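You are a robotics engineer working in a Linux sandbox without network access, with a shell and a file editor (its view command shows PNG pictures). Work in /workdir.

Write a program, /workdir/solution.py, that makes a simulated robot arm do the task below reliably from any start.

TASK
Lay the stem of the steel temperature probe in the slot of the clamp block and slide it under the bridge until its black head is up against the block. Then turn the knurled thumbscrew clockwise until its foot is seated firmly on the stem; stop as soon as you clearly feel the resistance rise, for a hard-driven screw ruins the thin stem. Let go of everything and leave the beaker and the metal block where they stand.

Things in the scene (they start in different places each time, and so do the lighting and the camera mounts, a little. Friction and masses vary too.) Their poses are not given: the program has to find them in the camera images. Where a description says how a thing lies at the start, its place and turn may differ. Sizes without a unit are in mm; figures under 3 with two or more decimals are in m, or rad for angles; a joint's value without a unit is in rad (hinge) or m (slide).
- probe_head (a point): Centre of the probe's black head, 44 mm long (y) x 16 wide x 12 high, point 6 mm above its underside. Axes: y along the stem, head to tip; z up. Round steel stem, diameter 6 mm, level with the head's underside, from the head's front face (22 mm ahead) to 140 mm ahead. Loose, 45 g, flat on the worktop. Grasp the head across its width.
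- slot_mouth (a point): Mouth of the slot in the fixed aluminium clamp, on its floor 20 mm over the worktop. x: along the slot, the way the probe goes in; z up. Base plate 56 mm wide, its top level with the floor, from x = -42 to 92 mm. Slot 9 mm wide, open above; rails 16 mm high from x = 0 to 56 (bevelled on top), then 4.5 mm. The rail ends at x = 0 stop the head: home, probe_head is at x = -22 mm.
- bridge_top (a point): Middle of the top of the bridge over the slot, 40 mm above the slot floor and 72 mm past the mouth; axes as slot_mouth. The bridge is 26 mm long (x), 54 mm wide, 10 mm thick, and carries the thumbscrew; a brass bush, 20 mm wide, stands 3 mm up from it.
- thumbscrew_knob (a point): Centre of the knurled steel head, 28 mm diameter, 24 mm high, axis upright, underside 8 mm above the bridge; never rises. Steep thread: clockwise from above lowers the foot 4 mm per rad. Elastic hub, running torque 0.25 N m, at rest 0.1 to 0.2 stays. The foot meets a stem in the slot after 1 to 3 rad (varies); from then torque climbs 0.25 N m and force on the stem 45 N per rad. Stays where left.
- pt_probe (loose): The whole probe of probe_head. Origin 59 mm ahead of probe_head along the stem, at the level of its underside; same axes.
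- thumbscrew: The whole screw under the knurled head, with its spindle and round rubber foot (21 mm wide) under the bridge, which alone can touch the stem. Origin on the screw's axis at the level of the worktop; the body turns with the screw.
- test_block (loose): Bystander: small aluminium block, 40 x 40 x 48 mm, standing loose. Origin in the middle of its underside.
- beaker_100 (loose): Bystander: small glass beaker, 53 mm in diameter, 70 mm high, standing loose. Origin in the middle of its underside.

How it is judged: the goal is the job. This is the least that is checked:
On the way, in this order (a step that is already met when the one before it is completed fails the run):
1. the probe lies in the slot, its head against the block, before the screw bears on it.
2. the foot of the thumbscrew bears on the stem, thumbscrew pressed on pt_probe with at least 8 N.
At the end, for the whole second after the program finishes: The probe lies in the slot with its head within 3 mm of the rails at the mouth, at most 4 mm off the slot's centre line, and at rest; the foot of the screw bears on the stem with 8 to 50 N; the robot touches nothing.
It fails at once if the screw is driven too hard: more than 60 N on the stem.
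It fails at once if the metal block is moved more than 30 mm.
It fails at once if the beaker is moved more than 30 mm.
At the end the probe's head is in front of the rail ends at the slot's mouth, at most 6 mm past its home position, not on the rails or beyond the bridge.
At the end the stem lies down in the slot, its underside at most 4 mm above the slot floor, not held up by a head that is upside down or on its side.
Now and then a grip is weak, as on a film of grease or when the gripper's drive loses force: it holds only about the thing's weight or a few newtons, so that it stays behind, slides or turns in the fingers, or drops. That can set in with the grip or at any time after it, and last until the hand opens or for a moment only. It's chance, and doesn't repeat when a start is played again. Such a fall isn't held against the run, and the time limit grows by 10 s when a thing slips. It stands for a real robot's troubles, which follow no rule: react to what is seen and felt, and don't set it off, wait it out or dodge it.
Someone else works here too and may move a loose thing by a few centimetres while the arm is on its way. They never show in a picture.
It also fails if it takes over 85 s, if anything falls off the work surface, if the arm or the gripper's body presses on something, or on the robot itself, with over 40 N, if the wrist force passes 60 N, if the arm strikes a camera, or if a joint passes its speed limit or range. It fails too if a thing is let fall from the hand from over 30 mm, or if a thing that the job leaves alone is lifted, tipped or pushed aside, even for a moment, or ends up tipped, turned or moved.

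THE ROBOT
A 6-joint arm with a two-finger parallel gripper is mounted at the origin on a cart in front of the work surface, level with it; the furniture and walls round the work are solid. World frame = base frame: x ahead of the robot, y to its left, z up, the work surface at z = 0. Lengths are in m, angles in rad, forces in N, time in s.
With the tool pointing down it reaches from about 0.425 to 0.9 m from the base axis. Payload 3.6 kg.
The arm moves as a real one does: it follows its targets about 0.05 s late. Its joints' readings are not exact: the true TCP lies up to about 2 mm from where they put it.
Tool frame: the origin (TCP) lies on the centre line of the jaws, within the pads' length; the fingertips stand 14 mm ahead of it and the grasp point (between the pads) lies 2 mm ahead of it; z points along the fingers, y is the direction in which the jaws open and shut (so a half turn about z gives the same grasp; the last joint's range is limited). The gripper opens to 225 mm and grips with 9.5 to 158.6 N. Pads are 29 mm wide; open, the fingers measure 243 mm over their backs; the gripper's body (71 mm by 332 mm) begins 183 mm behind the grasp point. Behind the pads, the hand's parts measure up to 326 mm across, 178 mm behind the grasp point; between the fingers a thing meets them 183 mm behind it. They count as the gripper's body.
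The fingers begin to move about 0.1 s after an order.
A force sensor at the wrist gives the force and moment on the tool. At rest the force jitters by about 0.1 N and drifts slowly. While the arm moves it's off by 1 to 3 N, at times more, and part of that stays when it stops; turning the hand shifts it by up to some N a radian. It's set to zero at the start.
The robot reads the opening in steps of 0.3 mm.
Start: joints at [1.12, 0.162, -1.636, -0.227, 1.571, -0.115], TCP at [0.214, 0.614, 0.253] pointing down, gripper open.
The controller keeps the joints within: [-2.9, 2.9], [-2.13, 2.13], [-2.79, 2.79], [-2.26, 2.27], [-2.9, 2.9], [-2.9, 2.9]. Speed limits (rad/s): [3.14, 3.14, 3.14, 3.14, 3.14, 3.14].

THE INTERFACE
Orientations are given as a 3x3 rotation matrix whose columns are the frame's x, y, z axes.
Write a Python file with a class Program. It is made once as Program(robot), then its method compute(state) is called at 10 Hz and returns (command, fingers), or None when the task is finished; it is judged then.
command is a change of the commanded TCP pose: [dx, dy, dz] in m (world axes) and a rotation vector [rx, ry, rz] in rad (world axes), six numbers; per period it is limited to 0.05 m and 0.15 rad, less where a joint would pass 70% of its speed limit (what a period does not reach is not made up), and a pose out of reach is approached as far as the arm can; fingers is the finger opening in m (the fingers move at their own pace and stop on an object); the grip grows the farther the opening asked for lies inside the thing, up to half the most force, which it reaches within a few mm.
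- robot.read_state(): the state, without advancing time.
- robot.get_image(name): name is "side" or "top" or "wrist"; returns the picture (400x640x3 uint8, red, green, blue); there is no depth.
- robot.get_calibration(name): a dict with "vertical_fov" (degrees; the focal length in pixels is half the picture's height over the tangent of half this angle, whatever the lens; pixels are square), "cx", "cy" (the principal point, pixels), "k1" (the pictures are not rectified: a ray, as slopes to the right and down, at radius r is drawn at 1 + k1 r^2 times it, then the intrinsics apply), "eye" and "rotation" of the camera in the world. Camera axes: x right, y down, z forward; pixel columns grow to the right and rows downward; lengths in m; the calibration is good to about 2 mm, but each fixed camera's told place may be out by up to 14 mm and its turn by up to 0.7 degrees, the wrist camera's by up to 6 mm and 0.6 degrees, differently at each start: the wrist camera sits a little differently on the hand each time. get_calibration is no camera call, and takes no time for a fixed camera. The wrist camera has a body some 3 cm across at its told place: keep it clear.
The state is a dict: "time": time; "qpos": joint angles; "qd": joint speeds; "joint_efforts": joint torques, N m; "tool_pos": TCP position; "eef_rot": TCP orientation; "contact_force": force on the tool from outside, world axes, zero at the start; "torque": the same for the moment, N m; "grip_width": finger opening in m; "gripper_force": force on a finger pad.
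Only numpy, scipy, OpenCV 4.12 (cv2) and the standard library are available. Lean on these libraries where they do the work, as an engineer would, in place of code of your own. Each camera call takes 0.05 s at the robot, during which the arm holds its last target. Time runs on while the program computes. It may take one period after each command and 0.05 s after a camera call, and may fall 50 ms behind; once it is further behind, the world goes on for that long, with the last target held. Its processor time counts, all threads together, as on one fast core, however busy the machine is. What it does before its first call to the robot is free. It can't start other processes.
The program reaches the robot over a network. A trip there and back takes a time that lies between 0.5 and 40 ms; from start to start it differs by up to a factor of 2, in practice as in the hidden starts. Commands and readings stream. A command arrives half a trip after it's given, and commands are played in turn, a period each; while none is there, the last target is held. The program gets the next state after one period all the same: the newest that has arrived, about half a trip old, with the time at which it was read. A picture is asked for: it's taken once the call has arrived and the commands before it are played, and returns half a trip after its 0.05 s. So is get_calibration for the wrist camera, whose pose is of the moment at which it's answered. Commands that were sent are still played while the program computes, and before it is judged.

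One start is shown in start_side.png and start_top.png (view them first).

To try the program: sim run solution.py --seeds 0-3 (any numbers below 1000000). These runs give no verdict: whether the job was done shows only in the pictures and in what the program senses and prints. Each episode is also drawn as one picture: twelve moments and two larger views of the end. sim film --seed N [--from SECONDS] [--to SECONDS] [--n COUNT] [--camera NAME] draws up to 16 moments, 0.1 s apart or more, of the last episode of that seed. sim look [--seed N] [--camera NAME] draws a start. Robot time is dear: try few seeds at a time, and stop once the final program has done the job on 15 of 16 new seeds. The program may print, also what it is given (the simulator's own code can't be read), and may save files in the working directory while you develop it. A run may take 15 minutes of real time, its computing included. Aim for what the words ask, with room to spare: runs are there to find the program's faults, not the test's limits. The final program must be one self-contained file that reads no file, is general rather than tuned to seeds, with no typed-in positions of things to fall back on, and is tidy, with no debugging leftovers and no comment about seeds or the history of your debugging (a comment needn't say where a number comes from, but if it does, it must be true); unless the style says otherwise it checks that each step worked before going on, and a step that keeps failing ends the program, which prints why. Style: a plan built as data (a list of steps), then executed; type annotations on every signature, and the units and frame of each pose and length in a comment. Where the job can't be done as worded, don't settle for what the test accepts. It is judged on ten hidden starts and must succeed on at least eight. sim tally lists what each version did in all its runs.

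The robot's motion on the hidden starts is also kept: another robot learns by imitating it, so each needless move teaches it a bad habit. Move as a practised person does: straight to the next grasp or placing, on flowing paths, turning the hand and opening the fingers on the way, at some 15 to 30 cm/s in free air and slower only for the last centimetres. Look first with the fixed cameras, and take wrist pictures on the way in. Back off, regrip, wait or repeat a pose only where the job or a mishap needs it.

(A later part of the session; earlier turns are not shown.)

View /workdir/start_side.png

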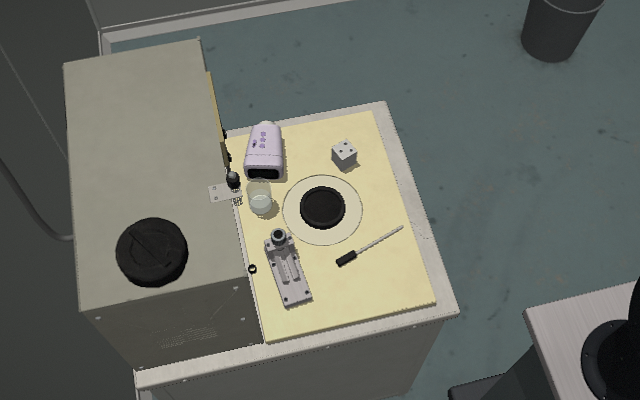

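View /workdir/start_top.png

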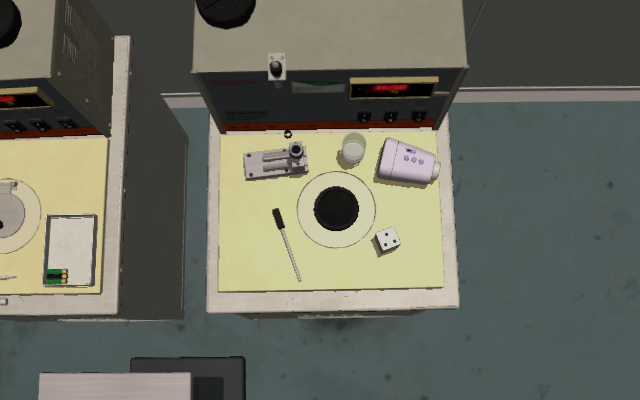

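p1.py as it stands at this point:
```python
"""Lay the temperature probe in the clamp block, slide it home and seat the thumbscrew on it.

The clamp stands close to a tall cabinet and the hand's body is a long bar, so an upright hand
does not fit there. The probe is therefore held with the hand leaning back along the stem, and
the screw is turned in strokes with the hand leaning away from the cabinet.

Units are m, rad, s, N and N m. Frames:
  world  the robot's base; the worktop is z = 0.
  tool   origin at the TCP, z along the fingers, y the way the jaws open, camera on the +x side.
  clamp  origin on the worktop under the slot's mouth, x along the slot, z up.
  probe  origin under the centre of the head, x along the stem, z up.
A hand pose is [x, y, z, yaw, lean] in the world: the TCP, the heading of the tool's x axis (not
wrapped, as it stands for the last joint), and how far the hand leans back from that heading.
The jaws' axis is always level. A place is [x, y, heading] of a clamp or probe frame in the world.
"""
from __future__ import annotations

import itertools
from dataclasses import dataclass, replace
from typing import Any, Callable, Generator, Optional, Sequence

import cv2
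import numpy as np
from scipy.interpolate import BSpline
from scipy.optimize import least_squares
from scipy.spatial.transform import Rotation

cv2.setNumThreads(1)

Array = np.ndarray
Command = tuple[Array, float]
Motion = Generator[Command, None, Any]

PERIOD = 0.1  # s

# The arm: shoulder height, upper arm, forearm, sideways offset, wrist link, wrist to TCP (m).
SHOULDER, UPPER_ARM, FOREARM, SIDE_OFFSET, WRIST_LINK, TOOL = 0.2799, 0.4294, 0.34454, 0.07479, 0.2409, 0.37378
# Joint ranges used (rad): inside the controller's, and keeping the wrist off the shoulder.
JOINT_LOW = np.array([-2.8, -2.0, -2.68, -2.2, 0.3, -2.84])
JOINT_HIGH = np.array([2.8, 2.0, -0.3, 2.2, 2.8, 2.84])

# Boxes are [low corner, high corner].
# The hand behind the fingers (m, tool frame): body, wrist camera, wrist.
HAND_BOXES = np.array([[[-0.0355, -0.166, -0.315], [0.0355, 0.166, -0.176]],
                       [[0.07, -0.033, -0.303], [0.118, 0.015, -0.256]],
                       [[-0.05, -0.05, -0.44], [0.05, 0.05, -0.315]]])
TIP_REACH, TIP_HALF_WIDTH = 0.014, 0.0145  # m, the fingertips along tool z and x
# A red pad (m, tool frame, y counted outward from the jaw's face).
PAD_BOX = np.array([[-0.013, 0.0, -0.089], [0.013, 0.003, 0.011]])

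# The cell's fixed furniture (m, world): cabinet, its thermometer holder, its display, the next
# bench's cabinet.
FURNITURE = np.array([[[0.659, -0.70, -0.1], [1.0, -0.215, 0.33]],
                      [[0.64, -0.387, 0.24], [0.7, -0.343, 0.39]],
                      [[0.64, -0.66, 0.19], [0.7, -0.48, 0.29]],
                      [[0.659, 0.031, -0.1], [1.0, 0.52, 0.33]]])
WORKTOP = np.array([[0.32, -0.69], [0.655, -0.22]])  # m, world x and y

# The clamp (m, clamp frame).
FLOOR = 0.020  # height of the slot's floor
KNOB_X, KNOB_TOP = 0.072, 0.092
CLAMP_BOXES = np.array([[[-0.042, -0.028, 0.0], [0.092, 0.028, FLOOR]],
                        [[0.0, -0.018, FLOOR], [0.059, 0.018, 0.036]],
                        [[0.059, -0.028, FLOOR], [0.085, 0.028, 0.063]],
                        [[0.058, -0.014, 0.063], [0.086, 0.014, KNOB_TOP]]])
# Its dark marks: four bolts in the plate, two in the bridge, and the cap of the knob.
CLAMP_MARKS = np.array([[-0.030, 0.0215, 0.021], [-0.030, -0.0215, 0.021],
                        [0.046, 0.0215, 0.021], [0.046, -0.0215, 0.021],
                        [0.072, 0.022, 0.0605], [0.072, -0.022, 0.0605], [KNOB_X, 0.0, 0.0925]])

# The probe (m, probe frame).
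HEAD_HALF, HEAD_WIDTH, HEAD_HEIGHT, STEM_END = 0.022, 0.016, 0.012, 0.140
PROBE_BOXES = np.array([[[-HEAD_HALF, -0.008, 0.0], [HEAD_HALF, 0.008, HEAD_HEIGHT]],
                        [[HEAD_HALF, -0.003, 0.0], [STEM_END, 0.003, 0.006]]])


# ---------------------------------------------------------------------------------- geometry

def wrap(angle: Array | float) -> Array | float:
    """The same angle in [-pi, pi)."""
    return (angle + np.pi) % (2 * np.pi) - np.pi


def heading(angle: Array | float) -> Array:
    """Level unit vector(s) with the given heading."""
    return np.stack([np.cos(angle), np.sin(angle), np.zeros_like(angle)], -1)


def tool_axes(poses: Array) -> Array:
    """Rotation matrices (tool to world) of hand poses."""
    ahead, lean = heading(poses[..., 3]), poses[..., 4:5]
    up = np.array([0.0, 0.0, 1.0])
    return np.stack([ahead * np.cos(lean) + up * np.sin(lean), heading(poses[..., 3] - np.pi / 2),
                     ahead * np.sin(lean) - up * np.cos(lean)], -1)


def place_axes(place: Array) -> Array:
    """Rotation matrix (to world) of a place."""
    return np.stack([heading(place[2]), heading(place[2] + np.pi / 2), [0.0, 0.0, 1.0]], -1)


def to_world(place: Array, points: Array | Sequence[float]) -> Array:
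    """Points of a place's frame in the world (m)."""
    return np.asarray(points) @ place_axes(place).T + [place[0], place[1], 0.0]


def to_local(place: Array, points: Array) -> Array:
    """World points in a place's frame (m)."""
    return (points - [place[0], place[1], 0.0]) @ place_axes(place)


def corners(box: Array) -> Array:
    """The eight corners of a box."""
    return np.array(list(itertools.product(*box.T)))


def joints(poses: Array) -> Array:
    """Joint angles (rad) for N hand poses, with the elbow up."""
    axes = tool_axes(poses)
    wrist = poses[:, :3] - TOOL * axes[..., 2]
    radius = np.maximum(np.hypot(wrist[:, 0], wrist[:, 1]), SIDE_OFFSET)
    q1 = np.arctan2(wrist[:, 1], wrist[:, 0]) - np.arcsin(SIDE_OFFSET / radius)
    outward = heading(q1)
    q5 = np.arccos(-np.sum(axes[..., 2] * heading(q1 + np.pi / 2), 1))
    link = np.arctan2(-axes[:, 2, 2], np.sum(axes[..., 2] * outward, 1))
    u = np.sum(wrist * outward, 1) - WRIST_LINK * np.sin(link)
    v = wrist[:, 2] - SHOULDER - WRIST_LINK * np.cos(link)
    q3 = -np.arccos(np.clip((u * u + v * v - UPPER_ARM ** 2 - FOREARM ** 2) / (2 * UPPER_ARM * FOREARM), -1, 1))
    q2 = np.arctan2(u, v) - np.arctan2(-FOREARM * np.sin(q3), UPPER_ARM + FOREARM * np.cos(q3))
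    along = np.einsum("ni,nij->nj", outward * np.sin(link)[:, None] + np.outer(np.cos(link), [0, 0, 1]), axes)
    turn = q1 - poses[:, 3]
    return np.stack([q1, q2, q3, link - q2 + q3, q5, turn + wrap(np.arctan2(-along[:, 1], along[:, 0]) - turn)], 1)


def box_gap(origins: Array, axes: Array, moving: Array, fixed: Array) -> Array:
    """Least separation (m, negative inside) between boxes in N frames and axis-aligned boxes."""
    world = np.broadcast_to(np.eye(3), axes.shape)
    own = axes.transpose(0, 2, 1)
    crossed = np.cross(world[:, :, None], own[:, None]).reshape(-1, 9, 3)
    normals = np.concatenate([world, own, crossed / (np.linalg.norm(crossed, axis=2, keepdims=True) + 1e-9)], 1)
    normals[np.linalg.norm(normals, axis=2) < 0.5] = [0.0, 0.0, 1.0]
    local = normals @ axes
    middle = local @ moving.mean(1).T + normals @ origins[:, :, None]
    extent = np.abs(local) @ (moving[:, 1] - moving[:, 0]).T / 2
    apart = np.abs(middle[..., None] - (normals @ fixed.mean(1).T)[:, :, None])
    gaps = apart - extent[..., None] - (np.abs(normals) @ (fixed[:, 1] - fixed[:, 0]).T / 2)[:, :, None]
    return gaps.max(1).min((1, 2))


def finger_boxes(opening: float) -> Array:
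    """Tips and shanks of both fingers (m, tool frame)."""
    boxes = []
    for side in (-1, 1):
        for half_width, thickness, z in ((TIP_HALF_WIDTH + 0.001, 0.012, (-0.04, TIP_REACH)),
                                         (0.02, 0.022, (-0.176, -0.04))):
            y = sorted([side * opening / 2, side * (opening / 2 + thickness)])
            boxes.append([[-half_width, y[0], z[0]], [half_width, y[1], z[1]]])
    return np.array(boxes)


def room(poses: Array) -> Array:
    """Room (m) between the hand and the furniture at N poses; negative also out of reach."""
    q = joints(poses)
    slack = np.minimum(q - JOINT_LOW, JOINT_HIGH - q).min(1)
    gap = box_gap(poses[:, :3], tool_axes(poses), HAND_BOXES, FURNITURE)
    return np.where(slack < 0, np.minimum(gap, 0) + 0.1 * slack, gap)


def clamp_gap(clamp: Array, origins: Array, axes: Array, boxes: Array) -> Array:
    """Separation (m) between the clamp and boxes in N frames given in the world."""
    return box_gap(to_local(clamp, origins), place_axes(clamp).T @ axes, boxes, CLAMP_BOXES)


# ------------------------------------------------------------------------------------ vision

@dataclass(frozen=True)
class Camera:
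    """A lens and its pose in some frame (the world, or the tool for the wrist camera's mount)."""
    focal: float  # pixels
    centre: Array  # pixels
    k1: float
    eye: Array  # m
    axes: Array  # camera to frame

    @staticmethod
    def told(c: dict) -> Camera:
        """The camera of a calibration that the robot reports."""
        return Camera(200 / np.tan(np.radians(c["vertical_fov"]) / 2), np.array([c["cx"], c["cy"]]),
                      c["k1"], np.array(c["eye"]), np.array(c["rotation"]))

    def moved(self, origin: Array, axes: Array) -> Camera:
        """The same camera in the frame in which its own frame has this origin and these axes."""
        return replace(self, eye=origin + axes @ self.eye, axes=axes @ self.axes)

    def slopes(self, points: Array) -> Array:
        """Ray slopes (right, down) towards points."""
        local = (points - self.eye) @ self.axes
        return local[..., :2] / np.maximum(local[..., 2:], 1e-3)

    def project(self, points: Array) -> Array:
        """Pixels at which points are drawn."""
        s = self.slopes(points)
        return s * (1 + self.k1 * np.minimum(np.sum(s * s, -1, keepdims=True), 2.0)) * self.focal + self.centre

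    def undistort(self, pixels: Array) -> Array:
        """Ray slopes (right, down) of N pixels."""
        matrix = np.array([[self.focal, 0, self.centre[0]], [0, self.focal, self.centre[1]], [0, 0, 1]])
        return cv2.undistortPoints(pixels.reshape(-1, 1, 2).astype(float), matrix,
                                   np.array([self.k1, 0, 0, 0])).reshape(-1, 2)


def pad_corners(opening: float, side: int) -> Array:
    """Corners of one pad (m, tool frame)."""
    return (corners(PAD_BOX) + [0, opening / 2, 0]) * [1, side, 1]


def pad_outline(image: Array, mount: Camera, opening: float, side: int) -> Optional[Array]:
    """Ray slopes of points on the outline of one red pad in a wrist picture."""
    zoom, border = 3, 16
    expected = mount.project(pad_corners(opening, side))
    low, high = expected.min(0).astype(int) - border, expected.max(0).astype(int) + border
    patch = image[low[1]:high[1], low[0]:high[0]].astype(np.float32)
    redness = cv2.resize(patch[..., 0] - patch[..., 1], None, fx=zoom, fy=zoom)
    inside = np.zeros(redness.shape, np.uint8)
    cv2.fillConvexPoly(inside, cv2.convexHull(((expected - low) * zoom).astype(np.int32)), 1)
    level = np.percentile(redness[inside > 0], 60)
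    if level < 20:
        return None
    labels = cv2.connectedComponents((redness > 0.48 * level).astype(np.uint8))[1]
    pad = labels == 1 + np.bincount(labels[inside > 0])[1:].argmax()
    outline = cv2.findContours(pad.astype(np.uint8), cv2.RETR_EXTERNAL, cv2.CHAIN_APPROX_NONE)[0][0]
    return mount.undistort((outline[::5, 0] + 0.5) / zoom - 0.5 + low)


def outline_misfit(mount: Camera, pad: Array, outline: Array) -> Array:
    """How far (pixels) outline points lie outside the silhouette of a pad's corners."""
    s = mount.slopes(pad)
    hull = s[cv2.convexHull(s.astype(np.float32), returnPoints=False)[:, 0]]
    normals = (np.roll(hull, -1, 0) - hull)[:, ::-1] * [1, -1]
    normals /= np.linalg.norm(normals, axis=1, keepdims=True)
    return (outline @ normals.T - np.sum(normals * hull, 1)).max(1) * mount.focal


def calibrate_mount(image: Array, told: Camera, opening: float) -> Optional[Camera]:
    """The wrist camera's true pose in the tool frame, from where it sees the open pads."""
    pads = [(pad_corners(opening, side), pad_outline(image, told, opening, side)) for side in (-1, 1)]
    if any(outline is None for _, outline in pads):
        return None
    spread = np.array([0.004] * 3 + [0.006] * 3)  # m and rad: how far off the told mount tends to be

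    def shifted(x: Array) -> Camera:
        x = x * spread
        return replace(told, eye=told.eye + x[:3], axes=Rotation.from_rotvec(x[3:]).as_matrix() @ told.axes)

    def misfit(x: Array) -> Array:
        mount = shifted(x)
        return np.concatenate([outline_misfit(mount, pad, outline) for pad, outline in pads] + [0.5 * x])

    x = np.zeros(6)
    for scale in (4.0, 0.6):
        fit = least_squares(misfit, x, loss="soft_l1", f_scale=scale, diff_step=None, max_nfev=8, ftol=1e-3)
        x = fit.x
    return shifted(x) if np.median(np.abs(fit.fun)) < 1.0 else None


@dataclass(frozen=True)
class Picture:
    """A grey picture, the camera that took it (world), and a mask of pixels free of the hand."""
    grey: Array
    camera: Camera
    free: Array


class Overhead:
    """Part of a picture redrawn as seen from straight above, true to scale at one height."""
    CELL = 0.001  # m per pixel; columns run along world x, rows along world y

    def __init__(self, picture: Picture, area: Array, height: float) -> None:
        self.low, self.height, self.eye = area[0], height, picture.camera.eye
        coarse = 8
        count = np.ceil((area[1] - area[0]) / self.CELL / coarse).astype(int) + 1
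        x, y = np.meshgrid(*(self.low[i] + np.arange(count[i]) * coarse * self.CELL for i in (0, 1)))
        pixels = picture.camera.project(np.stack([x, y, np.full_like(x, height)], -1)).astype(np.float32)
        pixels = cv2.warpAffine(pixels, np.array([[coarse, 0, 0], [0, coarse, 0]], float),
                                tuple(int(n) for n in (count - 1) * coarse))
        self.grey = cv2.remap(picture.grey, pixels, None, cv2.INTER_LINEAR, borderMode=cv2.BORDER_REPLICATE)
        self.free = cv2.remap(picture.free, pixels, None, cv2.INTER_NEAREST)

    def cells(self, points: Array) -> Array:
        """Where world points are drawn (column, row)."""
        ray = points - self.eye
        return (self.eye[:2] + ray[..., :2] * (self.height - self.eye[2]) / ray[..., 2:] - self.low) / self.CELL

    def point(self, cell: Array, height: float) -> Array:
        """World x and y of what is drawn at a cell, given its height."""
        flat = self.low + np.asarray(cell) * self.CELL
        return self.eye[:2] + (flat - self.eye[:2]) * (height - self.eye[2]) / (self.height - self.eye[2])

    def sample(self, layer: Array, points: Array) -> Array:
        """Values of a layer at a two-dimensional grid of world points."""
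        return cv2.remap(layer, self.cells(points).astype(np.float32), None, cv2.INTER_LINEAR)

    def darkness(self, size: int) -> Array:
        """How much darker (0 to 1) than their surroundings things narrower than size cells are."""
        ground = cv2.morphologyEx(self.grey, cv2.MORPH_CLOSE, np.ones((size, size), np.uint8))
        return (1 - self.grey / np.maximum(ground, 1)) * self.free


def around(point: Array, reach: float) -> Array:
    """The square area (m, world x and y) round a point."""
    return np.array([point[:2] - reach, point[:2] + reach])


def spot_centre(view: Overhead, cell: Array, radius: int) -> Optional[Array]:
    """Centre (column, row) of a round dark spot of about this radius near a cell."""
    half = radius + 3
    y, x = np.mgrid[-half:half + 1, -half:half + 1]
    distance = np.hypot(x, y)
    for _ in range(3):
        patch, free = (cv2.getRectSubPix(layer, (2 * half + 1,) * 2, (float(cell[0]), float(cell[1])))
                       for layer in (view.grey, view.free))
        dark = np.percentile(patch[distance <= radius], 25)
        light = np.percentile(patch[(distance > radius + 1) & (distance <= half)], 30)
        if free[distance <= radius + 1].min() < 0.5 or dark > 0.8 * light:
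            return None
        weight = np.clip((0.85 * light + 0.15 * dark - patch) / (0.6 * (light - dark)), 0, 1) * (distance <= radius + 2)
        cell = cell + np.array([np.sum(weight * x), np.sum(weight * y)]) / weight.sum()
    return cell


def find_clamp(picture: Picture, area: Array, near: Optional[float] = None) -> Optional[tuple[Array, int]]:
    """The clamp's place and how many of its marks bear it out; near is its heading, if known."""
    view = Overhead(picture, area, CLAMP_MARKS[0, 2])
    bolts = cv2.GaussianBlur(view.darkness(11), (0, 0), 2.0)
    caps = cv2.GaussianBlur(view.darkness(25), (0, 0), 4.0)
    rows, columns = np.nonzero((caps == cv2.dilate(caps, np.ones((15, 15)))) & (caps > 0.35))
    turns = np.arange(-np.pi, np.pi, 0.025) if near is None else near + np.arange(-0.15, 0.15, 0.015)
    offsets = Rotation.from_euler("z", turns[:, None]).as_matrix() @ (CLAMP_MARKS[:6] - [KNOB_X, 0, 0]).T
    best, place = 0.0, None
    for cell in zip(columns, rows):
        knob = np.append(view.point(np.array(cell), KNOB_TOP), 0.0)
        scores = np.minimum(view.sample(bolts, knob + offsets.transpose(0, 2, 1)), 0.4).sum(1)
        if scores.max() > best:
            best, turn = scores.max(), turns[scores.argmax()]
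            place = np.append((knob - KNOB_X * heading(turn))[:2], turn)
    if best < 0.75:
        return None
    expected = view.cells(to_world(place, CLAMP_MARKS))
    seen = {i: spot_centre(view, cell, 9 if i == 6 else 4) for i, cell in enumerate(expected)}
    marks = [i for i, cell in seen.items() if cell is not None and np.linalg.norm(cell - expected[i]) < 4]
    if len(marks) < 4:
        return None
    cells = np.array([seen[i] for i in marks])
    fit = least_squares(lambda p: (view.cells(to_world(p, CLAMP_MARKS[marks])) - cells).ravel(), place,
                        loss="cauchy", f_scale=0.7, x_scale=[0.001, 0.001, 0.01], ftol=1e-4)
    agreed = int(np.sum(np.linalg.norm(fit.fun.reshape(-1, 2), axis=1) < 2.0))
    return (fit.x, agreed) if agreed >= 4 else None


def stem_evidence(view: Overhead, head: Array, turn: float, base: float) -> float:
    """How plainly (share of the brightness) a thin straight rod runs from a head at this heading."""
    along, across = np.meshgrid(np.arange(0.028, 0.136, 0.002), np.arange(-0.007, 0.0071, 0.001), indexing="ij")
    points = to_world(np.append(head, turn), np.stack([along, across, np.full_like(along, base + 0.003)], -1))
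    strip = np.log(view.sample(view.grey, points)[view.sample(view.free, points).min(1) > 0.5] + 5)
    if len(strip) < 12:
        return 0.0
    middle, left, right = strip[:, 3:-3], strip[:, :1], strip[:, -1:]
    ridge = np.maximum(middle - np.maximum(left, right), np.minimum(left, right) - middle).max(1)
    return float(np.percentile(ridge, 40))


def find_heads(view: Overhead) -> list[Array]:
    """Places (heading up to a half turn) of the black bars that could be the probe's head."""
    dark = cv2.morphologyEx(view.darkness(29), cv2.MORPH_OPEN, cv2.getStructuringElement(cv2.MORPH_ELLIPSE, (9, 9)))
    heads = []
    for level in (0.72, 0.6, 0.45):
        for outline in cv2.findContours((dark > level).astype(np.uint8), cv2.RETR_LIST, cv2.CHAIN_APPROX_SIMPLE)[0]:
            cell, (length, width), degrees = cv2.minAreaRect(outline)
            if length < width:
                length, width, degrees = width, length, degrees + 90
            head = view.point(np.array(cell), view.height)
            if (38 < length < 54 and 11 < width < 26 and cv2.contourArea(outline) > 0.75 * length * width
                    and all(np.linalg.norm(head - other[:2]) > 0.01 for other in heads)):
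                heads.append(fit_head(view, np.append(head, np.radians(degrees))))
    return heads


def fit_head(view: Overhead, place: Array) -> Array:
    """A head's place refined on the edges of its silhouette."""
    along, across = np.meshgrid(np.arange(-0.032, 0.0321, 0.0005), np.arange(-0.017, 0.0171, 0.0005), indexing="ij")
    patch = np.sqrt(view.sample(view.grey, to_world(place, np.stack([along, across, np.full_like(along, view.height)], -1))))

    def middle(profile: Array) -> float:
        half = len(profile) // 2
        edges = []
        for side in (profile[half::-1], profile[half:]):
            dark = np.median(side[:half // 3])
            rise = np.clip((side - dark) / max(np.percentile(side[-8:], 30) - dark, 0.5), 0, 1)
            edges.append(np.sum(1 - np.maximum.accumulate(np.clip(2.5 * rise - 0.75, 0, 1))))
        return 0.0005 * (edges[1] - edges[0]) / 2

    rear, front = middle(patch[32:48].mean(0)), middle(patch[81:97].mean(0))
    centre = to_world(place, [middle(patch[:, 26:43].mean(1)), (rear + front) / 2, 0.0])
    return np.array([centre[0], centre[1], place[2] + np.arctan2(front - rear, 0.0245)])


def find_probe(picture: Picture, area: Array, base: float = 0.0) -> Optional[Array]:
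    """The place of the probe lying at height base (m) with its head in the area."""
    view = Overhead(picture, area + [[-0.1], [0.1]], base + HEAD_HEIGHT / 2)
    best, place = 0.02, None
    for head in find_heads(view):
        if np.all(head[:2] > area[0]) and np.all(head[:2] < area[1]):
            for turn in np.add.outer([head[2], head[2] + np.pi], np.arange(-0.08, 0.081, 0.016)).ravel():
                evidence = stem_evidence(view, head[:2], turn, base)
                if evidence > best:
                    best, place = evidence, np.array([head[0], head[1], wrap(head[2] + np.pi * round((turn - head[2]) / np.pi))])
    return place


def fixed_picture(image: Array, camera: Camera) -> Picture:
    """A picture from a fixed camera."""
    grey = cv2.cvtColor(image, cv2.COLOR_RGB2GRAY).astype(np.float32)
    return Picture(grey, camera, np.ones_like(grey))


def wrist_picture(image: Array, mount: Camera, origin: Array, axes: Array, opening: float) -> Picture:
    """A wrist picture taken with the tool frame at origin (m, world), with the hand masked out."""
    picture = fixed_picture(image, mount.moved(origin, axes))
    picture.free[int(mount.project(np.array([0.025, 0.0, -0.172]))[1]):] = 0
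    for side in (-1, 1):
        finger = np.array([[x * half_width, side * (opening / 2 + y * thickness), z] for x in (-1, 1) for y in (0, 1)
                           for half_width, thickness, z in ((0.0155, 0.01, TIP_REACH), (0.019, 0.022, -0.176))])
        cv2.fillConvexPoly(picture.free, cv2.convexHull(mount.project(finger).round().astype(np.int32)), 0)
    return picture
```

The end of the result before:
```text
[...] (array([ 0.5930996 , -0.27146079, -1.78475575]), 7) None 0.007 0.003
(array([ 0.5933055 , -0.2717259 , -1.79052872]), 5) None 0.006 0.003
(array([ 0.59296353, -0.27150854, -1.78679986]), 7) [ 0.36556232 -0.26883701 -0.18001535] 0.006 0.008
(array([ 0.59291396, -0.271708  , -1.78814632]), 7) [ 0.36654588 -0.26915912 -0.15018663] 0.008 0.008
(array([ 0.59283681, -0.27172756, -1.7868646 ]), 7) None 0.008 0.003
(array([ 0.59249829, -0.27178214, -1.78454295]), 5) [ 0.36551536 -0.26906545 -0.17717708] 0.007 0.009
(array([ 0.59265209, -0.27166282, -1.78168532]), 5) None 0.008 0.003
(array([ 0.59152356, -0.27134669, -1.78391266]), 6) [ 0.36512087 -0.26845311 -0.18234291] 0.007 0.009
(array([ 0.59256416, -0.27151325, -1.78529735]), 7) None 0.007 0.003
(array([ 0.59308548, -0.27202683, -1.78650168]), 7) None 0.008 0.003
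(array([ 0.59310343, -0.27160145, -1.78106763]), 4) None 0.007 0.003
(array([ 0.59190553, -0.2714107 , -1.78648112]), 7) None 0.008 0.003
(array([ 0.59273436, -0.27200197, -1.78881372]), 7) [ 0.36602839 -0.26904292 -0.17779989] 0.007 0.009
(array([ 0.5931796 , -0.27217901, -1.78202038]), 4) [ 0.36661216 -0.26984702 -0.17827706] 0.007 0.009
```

```bash
cd /workdir; python3 - <<'E'
s=open('p1.py').read()
s=s.replace("[[-0.013, 0.0, -0.089], [0.013, 0.003, 0.011]]","[[-0.0131, 0.0004, -0.0888], [0.0131, 0.003, 0.0119]]")
s=s.replace("> 0.5] + 5)","> 0.5] + 40)").replace("np.percentile(ridge, 40)","np.percentile(ridge, 30)").replace("best, place = 0.02, None","best, place = 0.015, None").replace(", diff_step=None","")
open('p1.py','w').write(s)
E
cat > t2.py <<'E'
from p1 import *
import pickle
def held(o,psi,phi,dip=0.):
    def ax(a): return np.array([np.cos(a),np.sin(a)])
    c,s=np.cos(phi),np.sin(phi);g=np.array([-.0145+.0145*c-.014*s,.002+.0145*s+.014*c])
    x=g[0]*np.cos(dip)+g[1]*np.sin(dip);z=-g[0]*np.sin(dip)+g[1]*np.cos(dip)
    return np.r_[o+x*heading(psi)+[0,0,z],psi,phi-dip]
S=[]
L=np.radians(np.arange(0,52,2))
def win(ok):
    i=np.nonzero(ok)[0];return '%2d..%2d'%(2*i[0],2*i[-1]) if len(i) else '  --  '
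for s in range(24):
    d=pickle.load(open(f'd/s{s}.pk','rb'));c=[];p=[]
    for n in('top','side'):
        pic=fixed_picture(d[n],Camera.told(d[n+'_c']));c.append(find_clamp(pic,WORKTOP+[[-.04],[.04]])[0]);p.append(find_probe(pic,WORKTOP+[[-.02],[.02]]))
    assert abs(wrap(p[0][2]-p[1][2]))<.1
    c=np.mean(c,0);p=np.mean(p,0);S.append((c,p))
    def r(s,h,dip): return room(np.array([held(to_world(c,[s,0,FLOOR+h]),c[2],l,dip) for l in L]))
    hov=np.minimum(r(-.092,.05,.14),r(-.086,.016,.1));rel=r(-.058,.002,.007);home=r(-.022,.002,.007)
    pk=np.max([room(np.array([held(np.r_[p[:2],0],p[2]+k,l) for l in L])) for k in(0,-2*np.pi)],0)
    def push(x):
        return room(np.array([np.r_[to_world(c,[x-.0145*np.cos(l)-.014*np.sin(l),0,FLOOR+.005-.0145*np.sin(l)+.014*np.cos(l)]),c[2],l] for l in L]))
    m=.008
    k=to_world(c,[KNOB_X,0,.088]);st=[]
    for l in np.radians([0,10,20,25,30,35]):
        y=np.arange(-3,2.4,.02);ok=room(np.array([np.r_[k,a,l] for a in y]))>.01
        i=np.argmin(abs(y));a=b=i
        while a>0 and ok[a-1]:a-=1
        while b<len(y)-1 and ok[b+1]:b+=1
        st.append('%.2f'%(y[b]-y[a]))
    print('%2d'%s,c.round(3),'lay',win((hov>m)&(rel>m)),'home',win((hov>m)&(home>m)),'pick',win(pk>m),'push',win(push(-.086)>m),win(push(-.043)>m),'yaw %4d'%np.degrees(p[2]),*st)
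pickle.dump(S,open('d/S.pk','wb'))
E
OMP_NUM_THREADS=1 python3 t2.py
```

```text
 0 [ 0.592 -0.267 -1.784] lay 24..30 home   --   pick  0.. 4 push 10..24 24..30 yaw  -10 0.00 0.00 1.18 1.36 1.52 1.02
 1 [ 0.551 -0.28  -1.374] lay 10..34 home 20..34 pick  0..14 push  0..26 10..34 yaw -167 0.00 0.00 1.24 1.42 1.58 1.08
 2 [ 0.616 -0.259 -1.75 ] lay 26..28 home 32..32 pick  0..50 push 16..22 26..28 yaw -101 0.00 0.00 0.88 1.10 1.30 0.94
 3 [ 0.562 -0.304 -1.538] lay 22..44 home 34..44 pick  0..50 push 10..36 22..48 yaw   58 0.00 0.00 1.22 1.38 1.52 1.18
 4 [ 0.577 -0.284 -1.757] lay 28..32 home   --   pick  0.. 4 push 14..26 28..32 yaw   -1 0.00 0.00 1.24 1.42 1.58 1.12
 5 [ 0.561 -0.272 -1.669] lay 18..40 home 30..40 pick  0..50 push  6..32 18..42 yaw -107 0.00 0.72 1.40 1.56 1.72 1.12
 6 [ 0.568 -0.269 -1.621] lay 16..38 home 26..38 pick  0..50 push  2..30 16..40 yaw   75 0.00 0.00 1.30 1.48 1.64 1.06
 7 [ 0.575 -0.275 -1.689] lay 20..32 home 32..34 pick  0..50 push  8..24 20..30 yaw   50 0.00 0.00 1.26 1.42 1.60 1.08
 8 [ 0.509 -0.269 -1.446] lay  8..50 home 18..50 pick  0..24 push  0..50  8..50 yaw -113 0.00 1.76 2.08 2.16 2.20 1.26
 9 [ 0.579 -0.324 -1.439] lay 26..44 home 36..44 pick  0..50 push 14..36 26..50 yaw   77 0.00 0.00 0.92 1.08 1.24 1.38
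10 [ 0.579 -0.302 -1.727] lay 30..34 home   --   pick   --   push 18..28 32..34 yaw -128 0.00 0.00 1.20 1.36 1.48 1.18
11 [ 0.388 -0.4   -1.767] lay  0..50 home  0..50 pick  0..14 push  0..50  0..50 yaw  -23 4.80 4.76 4.72 4.68 2.48 2.04
12 [ 0.539 -0.292 -1.712] lay 28..46 home 38..46 pick  0..50 push 14..38 28..50 yaw   57 0.00 1.40 1.74 1.90 2.02 1.28
13 [ 0.596 -0.279 -1.677] lay 22..32 home 32..34 pick  0..50 push  8..24 22..30 yaw   56 0.00 0.00 0.98 1.16 1.34 1.04
14 [ 0.551 -0.268 -1.406] lay  8..32 home 18..32 pick   --   push  0..24  8..32 yaw  144 0.00 0.00 1.32 1.50 1.68 1.06
15 [ 0.592 -0.288 -1.767] lay 28..32 home   --   pick  0..50 push 16..26 30..32 yaw   52 0.00 0.00 1.06 1.24 1.42 1.08
16 [ 0.578 -0.314 -1.637] lay 30..38 home 40..40 pick  0..50 push 18..32 30..36 yaw   34 0.00 0.00 1.12 1.28 1.42 1.24
17 [ 0.491 -0.276 -1.624] lay 18..40 home 28..40 pick  0..50 push  4..32 18..44 yaw -113 2.06 2.52 2.80 2.82 1.88 1.48
18 [ 0.538 -0.259 -1.754] lay 20..36 home 30..38 pick  0..50 push  6..30 20..36 yaw   88 0.00 1.64 1.96 2.08 2.14 1.20
19 [ 0.573 -0.26  -1.76 ] lay 20..30 home 30..32 pick   --   push  8..24 20..28 yaw  134 0.00 0.00 1.38 1.56 1.76 1.04
20 [ 0.586 -0.291 -1.555] lay 20..40 home 30..40 pick  0..50 push  6..34 20..44 yaw   26 0.00 0.00 0.96 1.14 1.32 1.12
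21 [ 0.564 -0.278 -1.753] lay 24..32 home 36..36 pick   --   push 12..26 26..32 yaw  149 0.00 0.78 1.40 1.58 1.72 1.12
22 [ 0.565 -0.335 -1.504] lay 30..50 home 42..50 pick  0.. 6 push 18..42 32..50 yaw  -42 0.00 0.00 1.16 1.32 1.48 1.60
23 [ 0.591 -0.331 -1.742] lay   --   home   --   pick   --   push 28..32   --   yaw -111 0.00 0.00 1.04 1.20 1.36 1.48
```

```bash
cd /workdir; cat > t3.py <<'E'
from p1 import *
import pickle
P=pickle.load(open('d/ex1.pk','rb'))[1];P2=pickle.load(open('d/ex2.pk','rb'))[1]
true=np.array([.5929,-.2716,-1.786]);I=[]
B=np.array([[[-0.0355,-0.166,-0.29],[0.0355,0.166,-0.181]],[[-.036,-.036,-.42],[.036,.036,-.29]]])
for d,n in((P[3],'side'),(P[4],'top'),(P[5],'top'),(P[6],'side')):
    cam=Camera.told(d[n+'_c']);c=find_clamp(fixed_picture(P[0][n],cam),WORKTOP+[[-.04],[.04]])[0]
    cam=replace(cam,eye=cam.eye+np.r_[true[:2]-c[:2],0])
    st=d['st'];im=cv2.resize(d[n][...,::-1],None,fx=2,fy=2,interpolation=cv2.INTER_CUBIC)
    for b in B:
        u=cam.project(corners(b)@st['eef_rot'].T+st['tool_pos'])*2
        for i in range(8):
            for k in(1,2,4):
                if i&k: cv2.line(im,tuple(u[i].astype(int)),tuple(u[i^k].astype(int)),(0,255,0))
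    I.append(im[:,:900] if n=='top' else im[:,380:])
cv2.imwrite('m.png',np.vstack([np.hstack(I[:2]),np.hstack(I[2:])]))
E
python3 t3.py
```

View /workdir/m.png

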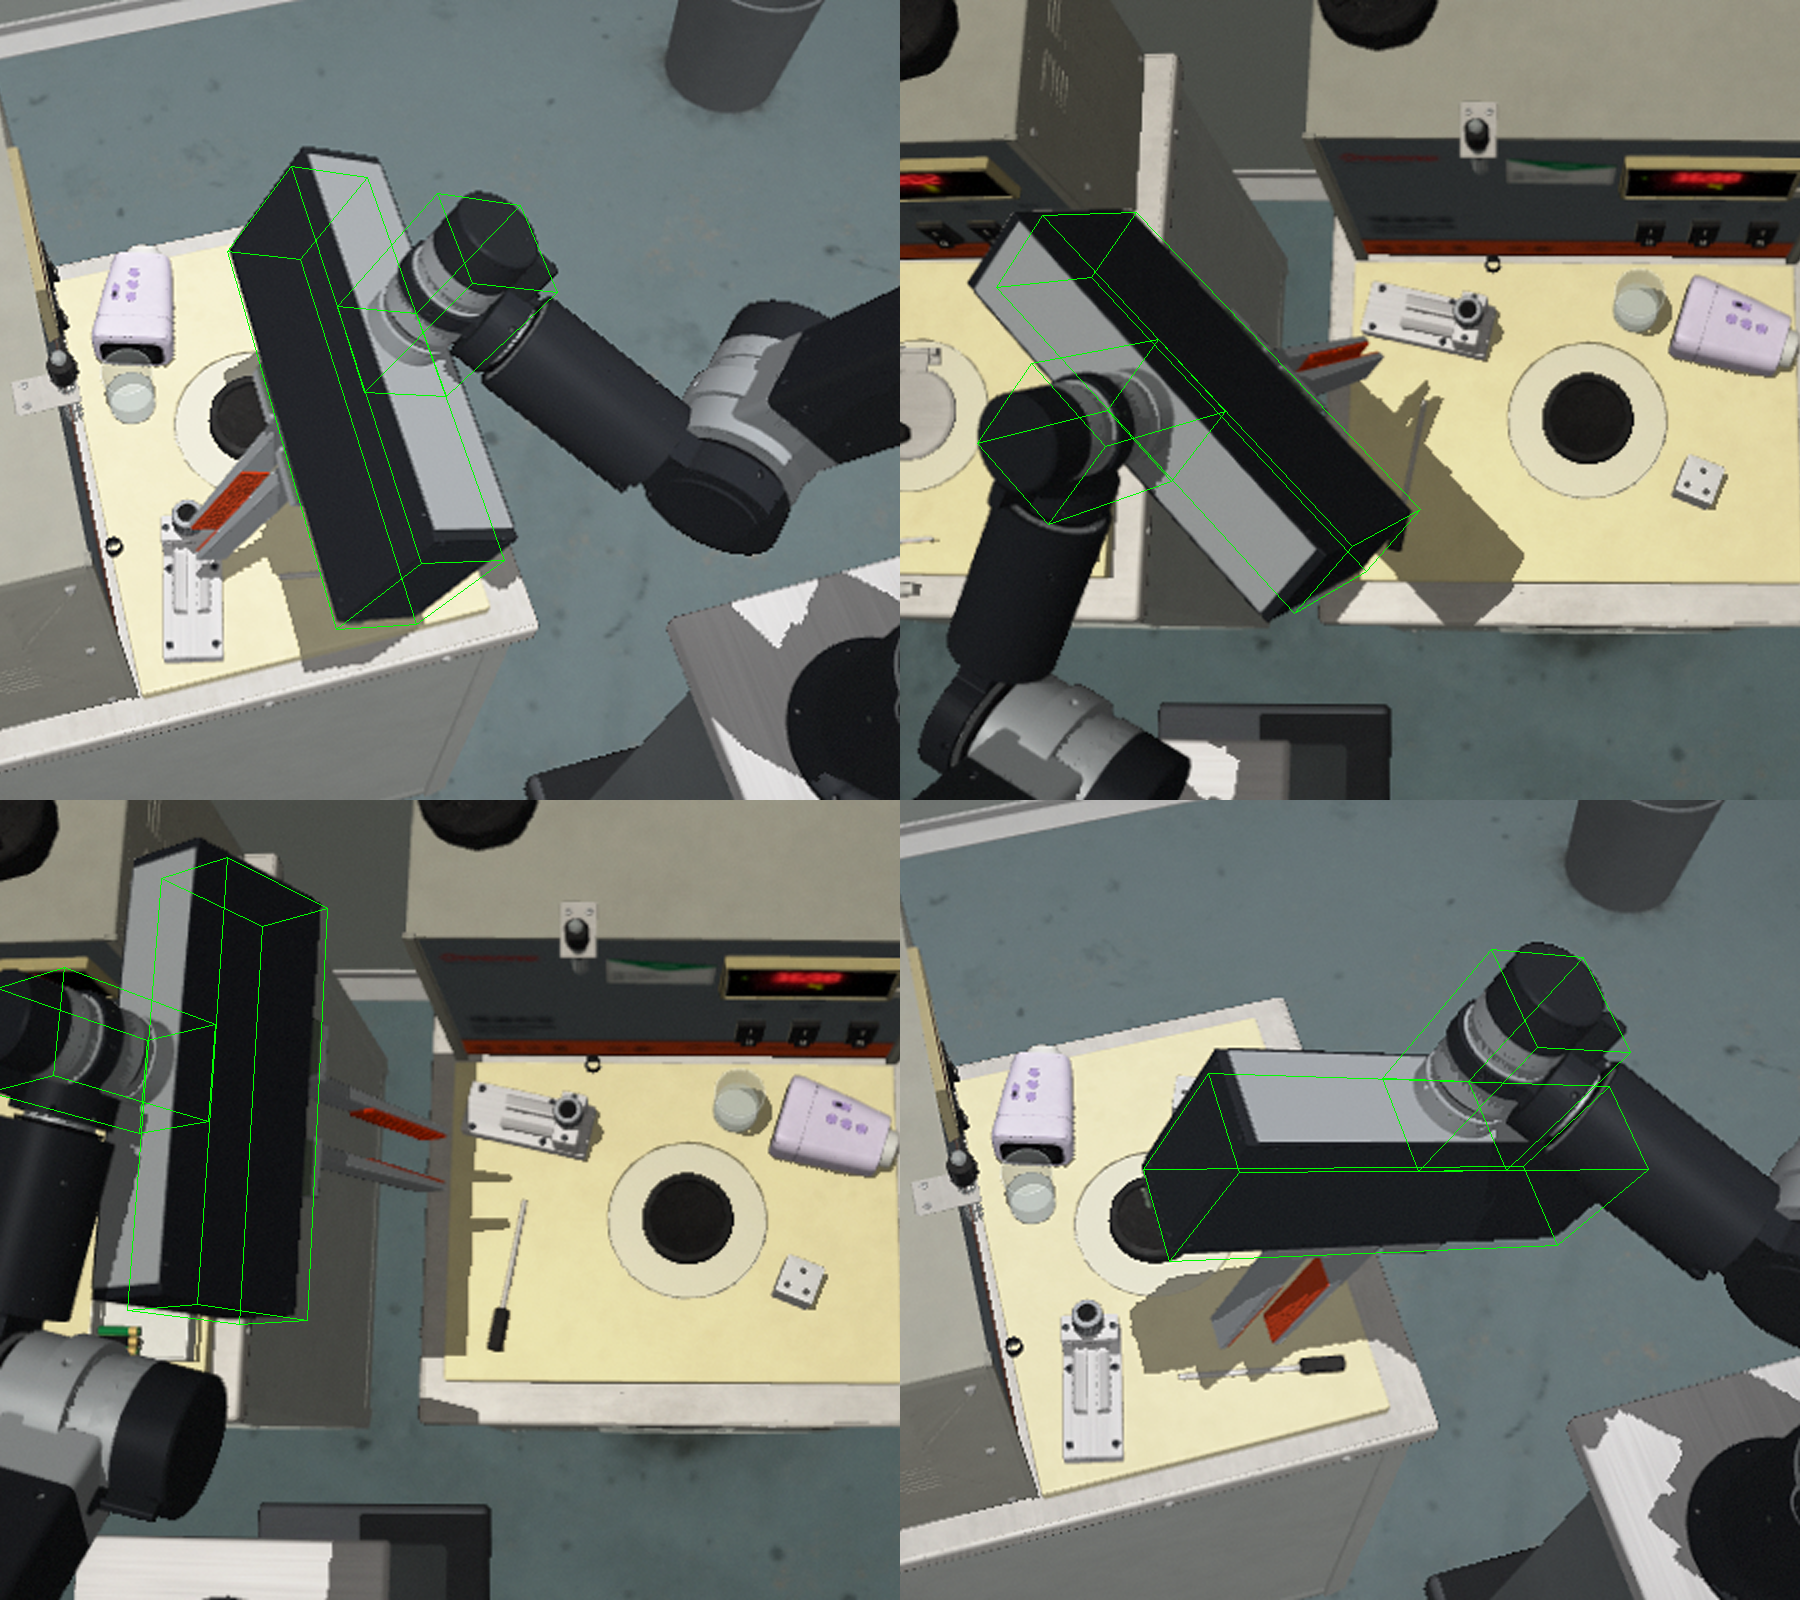

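```bash
cd /workdir; python3 - <<'E'
s=open('p1.py').read()
s=s.replace("-0.166, -0.315]","-0.166, -0.32]").replace("[[-0.05, -0.05, -0.44], [0.05, 0.05, -0.315]]","[[-0.035, -0.035, -0.425], [0.035, 0.035, -0.32]]")
open('p1.py','w').write(s)
E
sed -i 's/r(-.092,.05,.14),r(-.086,.016,.1)/r(-.092,.058,.2),r(-.086,.022,.14)/' t2.py; OMP_NUM_THREADS=1 python3 t2.py | cut -c1-110
python3 - <<'E'
# servo behaviour: replay ex1 commands against readings
import pickle,numpy as np
log,_=pickle.load(open('/workdir/d/ex3.pk','rb'))
for s in log[30:48]: print(round(s['time'],2),s['tool_pos'].round(4),s['qd'].round(2))
E
```

```text
 0 [ 0.592 -0.267 -1.784] lay 24..32 home 34..36 pick  0.. 4 push 10..26 24..32 yaw  -10 0.00 0.00 1.18 1.36 1
 1 [ 0.551 -0.28  -1.374] lay 12..34 home 20..36 pick  0..18 push  0..24 10..34 yaw -167 0.00 0.00 1.24 1.42 1
 2 [ 0.616 -0.259 -1.75 ] lay 26..30 home 32..36 pick  0..50 push 16..24 26..30 yaw -101 0.00 0.00 0.88 1.10 1
 3 [ 0.562 -0.304 -1.538] lay 24..44 home 34..44 pick  0..50 push 10..34 22..46 yaw   58 0.00 0.00 1.22 1.38 1
 4 [ 0.577 -0.284 -1.757] lay 28..34 home 38..38 pick  0.. 4 push 14..28 28..34 yaw   -1 0.00 0.00 1.24 1.42 1
 5 [ 0.561 -0.272 -1.669] lay 20..40 home 30..40 pick  0..50 push  6..30 18..40 yaw -107 0.00 0.72 1.40 1.56 1
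 6 [ 0.568 -0.269 -1.621] lay 16..38 home 26..40 pick  0..50 push  2..28 16..38 yaw   75 0.00 0.00 1.30 1.48 1
 7 [ 0.575 -0.275 -1.689] lay 22..40 home 32..42 pick  0..50 push  8..32 20..38 yaw   50 0.00 0.00 1.26 1.42 1
 8 [ 0.509 -0.269 -1.446] lay 10..50 home 18..50 pick  0..22 push  0..50  8..50 yaw -113 0.00 1.76 2.08 2.16 2
 9 [ 0.579 -0.324 -1.439] lay 26..46 home 36..46 pick  0..50 push 14..36 26..48 yaw   77 0.00 0.00 0.92 1.08 1
10 [ 0.579 -0.302 -1.727] lay 32..36 home   --   pick   --   push 18..30 32..36 yaw -128 0.00 0.00 1.20 1.36 1
11 [ 0.388 -0.4   -1.767] lay  0..50 home  0..50 pick  0..14 push  0..50  0..50 yaw  -23 4.80 4.76 4.72 4.68 2
12 [ 0.539 -0.292 -1.712] lay 28..46 home 38..46 pick  0..50 push 14..36 28..48 yaw   57 0.00 1.40 1.74 1.90 2
13 [ 0.596 -0.279 -1.677] lay 22..34 home 32..38 pick  0..50 push  8..28 22..32 yaw   56 0.00 0.00 0.98 1.16 1
14 [ 0.551 -0.268 -1.406] lay 10..32 home 18..34 pick   --   push  0..22  8..32 yaw  144 0.00 0.00 1.32 1.50 1
15 [ 0.592 -0.288 -1.767] lay 30..34 home   --   pick  0..50 push 16..28 30..34 yaw   52 0.00 0.00 1.06 1.24 1
16 [ 0.578 -0.314 -1.637] lay 30..50 home 40..50 pick  0..50 push 18..40 30..50 yaw   34 0.00 0.00 1.12 1.28 1
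17 [ 0.491 -0.276 -1.624] lay 20..40 home 28..42 pick  0..50 push  4..32 18..42 yaw -113 2.06 2.52 2.80 2.82 1
18 [ 0.538 -0.259 -1.754] lay 20..38 home 30..40 pick  0..50 push  6..30 20..40 yaw   88 0.00 1.64 1.96 2.08 2
19 [ 0.573 -0.26  -1.76 ] lay 22..32 home 30..36 pick   --   push  8..26 20..32 yaw  134 0.00 0.00 1.38 1.56 1
20 [ 0.586 -0.291 -1.555] lay 20..42 home 30..42 pick  0..50 push  6..32 20..44 yaw   26 0.00 0.00 0.96 1.14 1
21 [ 0.564 -0.278 -1.753] lay 26..34 home 36..38 pick   --   push 12..28 26..34 yaw  149 0.00 0.78 1.40 1.58 1
22 [ 0.565 -0.335 -1.504] lay 32..50 home 42..50 pick  0.. 6 push 18..42 32..50 yaw  -42 0.00 0.00 1.16 1.32 1
23 [ 0.591 -0.331 -1.742] lay   --   home   --   pick   --   push 28..34   --   yaw -111 0.00 0.00 1.04 1.20 1
2.99 [ 0.4636 -0.1257  0.2148] [-0.56  0.2   0.   -0.2   0.    0.43]
3.09 [ 0.4614 -0.1516  0.2094] [-0.45  0.2  -0.   -0.16  0.    0.38]
3.19 [ 0.4586 -0.1719  0.2038] [-0.34  0.18 -0.   -0.12  0.    0.3 ]
3.29 [ 0.4567 -0.1865  0.1996] [-0.21  0.13  0.04 -0.11 -0.    0.2 ]
3.39 [ 0.4578 -0.1958  0.1993] [-0.08  0.05  0.04 -0.05  0.    0.07]
3.49 [ 0.4595 -0.1998  0.1991] [-0.03  0.06  0.   -0.13  0.    0.  ]
3.59 [ 0.4635 -0.2047  0.1973] [-0.07  0.16 -0.13 -0.35  0.    0.  ]
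3.69 [ 0.4646 -0.2104  0.186 ] [-0.1   0.26 -0.25 -0.49  0.   -0.11]
3.79 [ 0.4651 -0.2177  0.1699] [-0.13  0.35 -0.28 -0.62  0.   -0.12]
3.89 [ 0.4659 -0.2262  0.1514] [-0.14  0.41 -0.28 -0.69  0.   -0.13]
3.99 [ 0.4666 -0.2352  0.1319] [-0.13  0.45 -0.25 -0.7   0.   -0.13]
4.09 [ 0.4672 -0.2438  0.1129] [-0.12  0.45 -0.21 -0.65  0.   -0.12]
4.19 [ 0.4678 -0.2514  0.0962] [-0.1   0.4  -0.15 -0.55  0.   -0.09]
4.29 [ 0.4681 -0.2573  0.0832] [-0.07  0.29 -0.09 -0.38  0.   -0.07]
4.39 [ 0.4681 -0.2606  0.0754] [-0.02  0.11 -0.05 -0.15  0.01 -0.06]
4.49 [ 0.4673 -0.261   0.0723] [ 0.    0.01 -0.02 -0.01  0.   -0.02]
4.59 [ 0.4666 -0.2605  0.0717] [-0.   -0.   -0.01 -0.   -0.02 -0.01]
4.69 [ 0.4659 -0.2603  0.0712] [-0.    0.   -0.01 -0.   -0.   -0.01]
```

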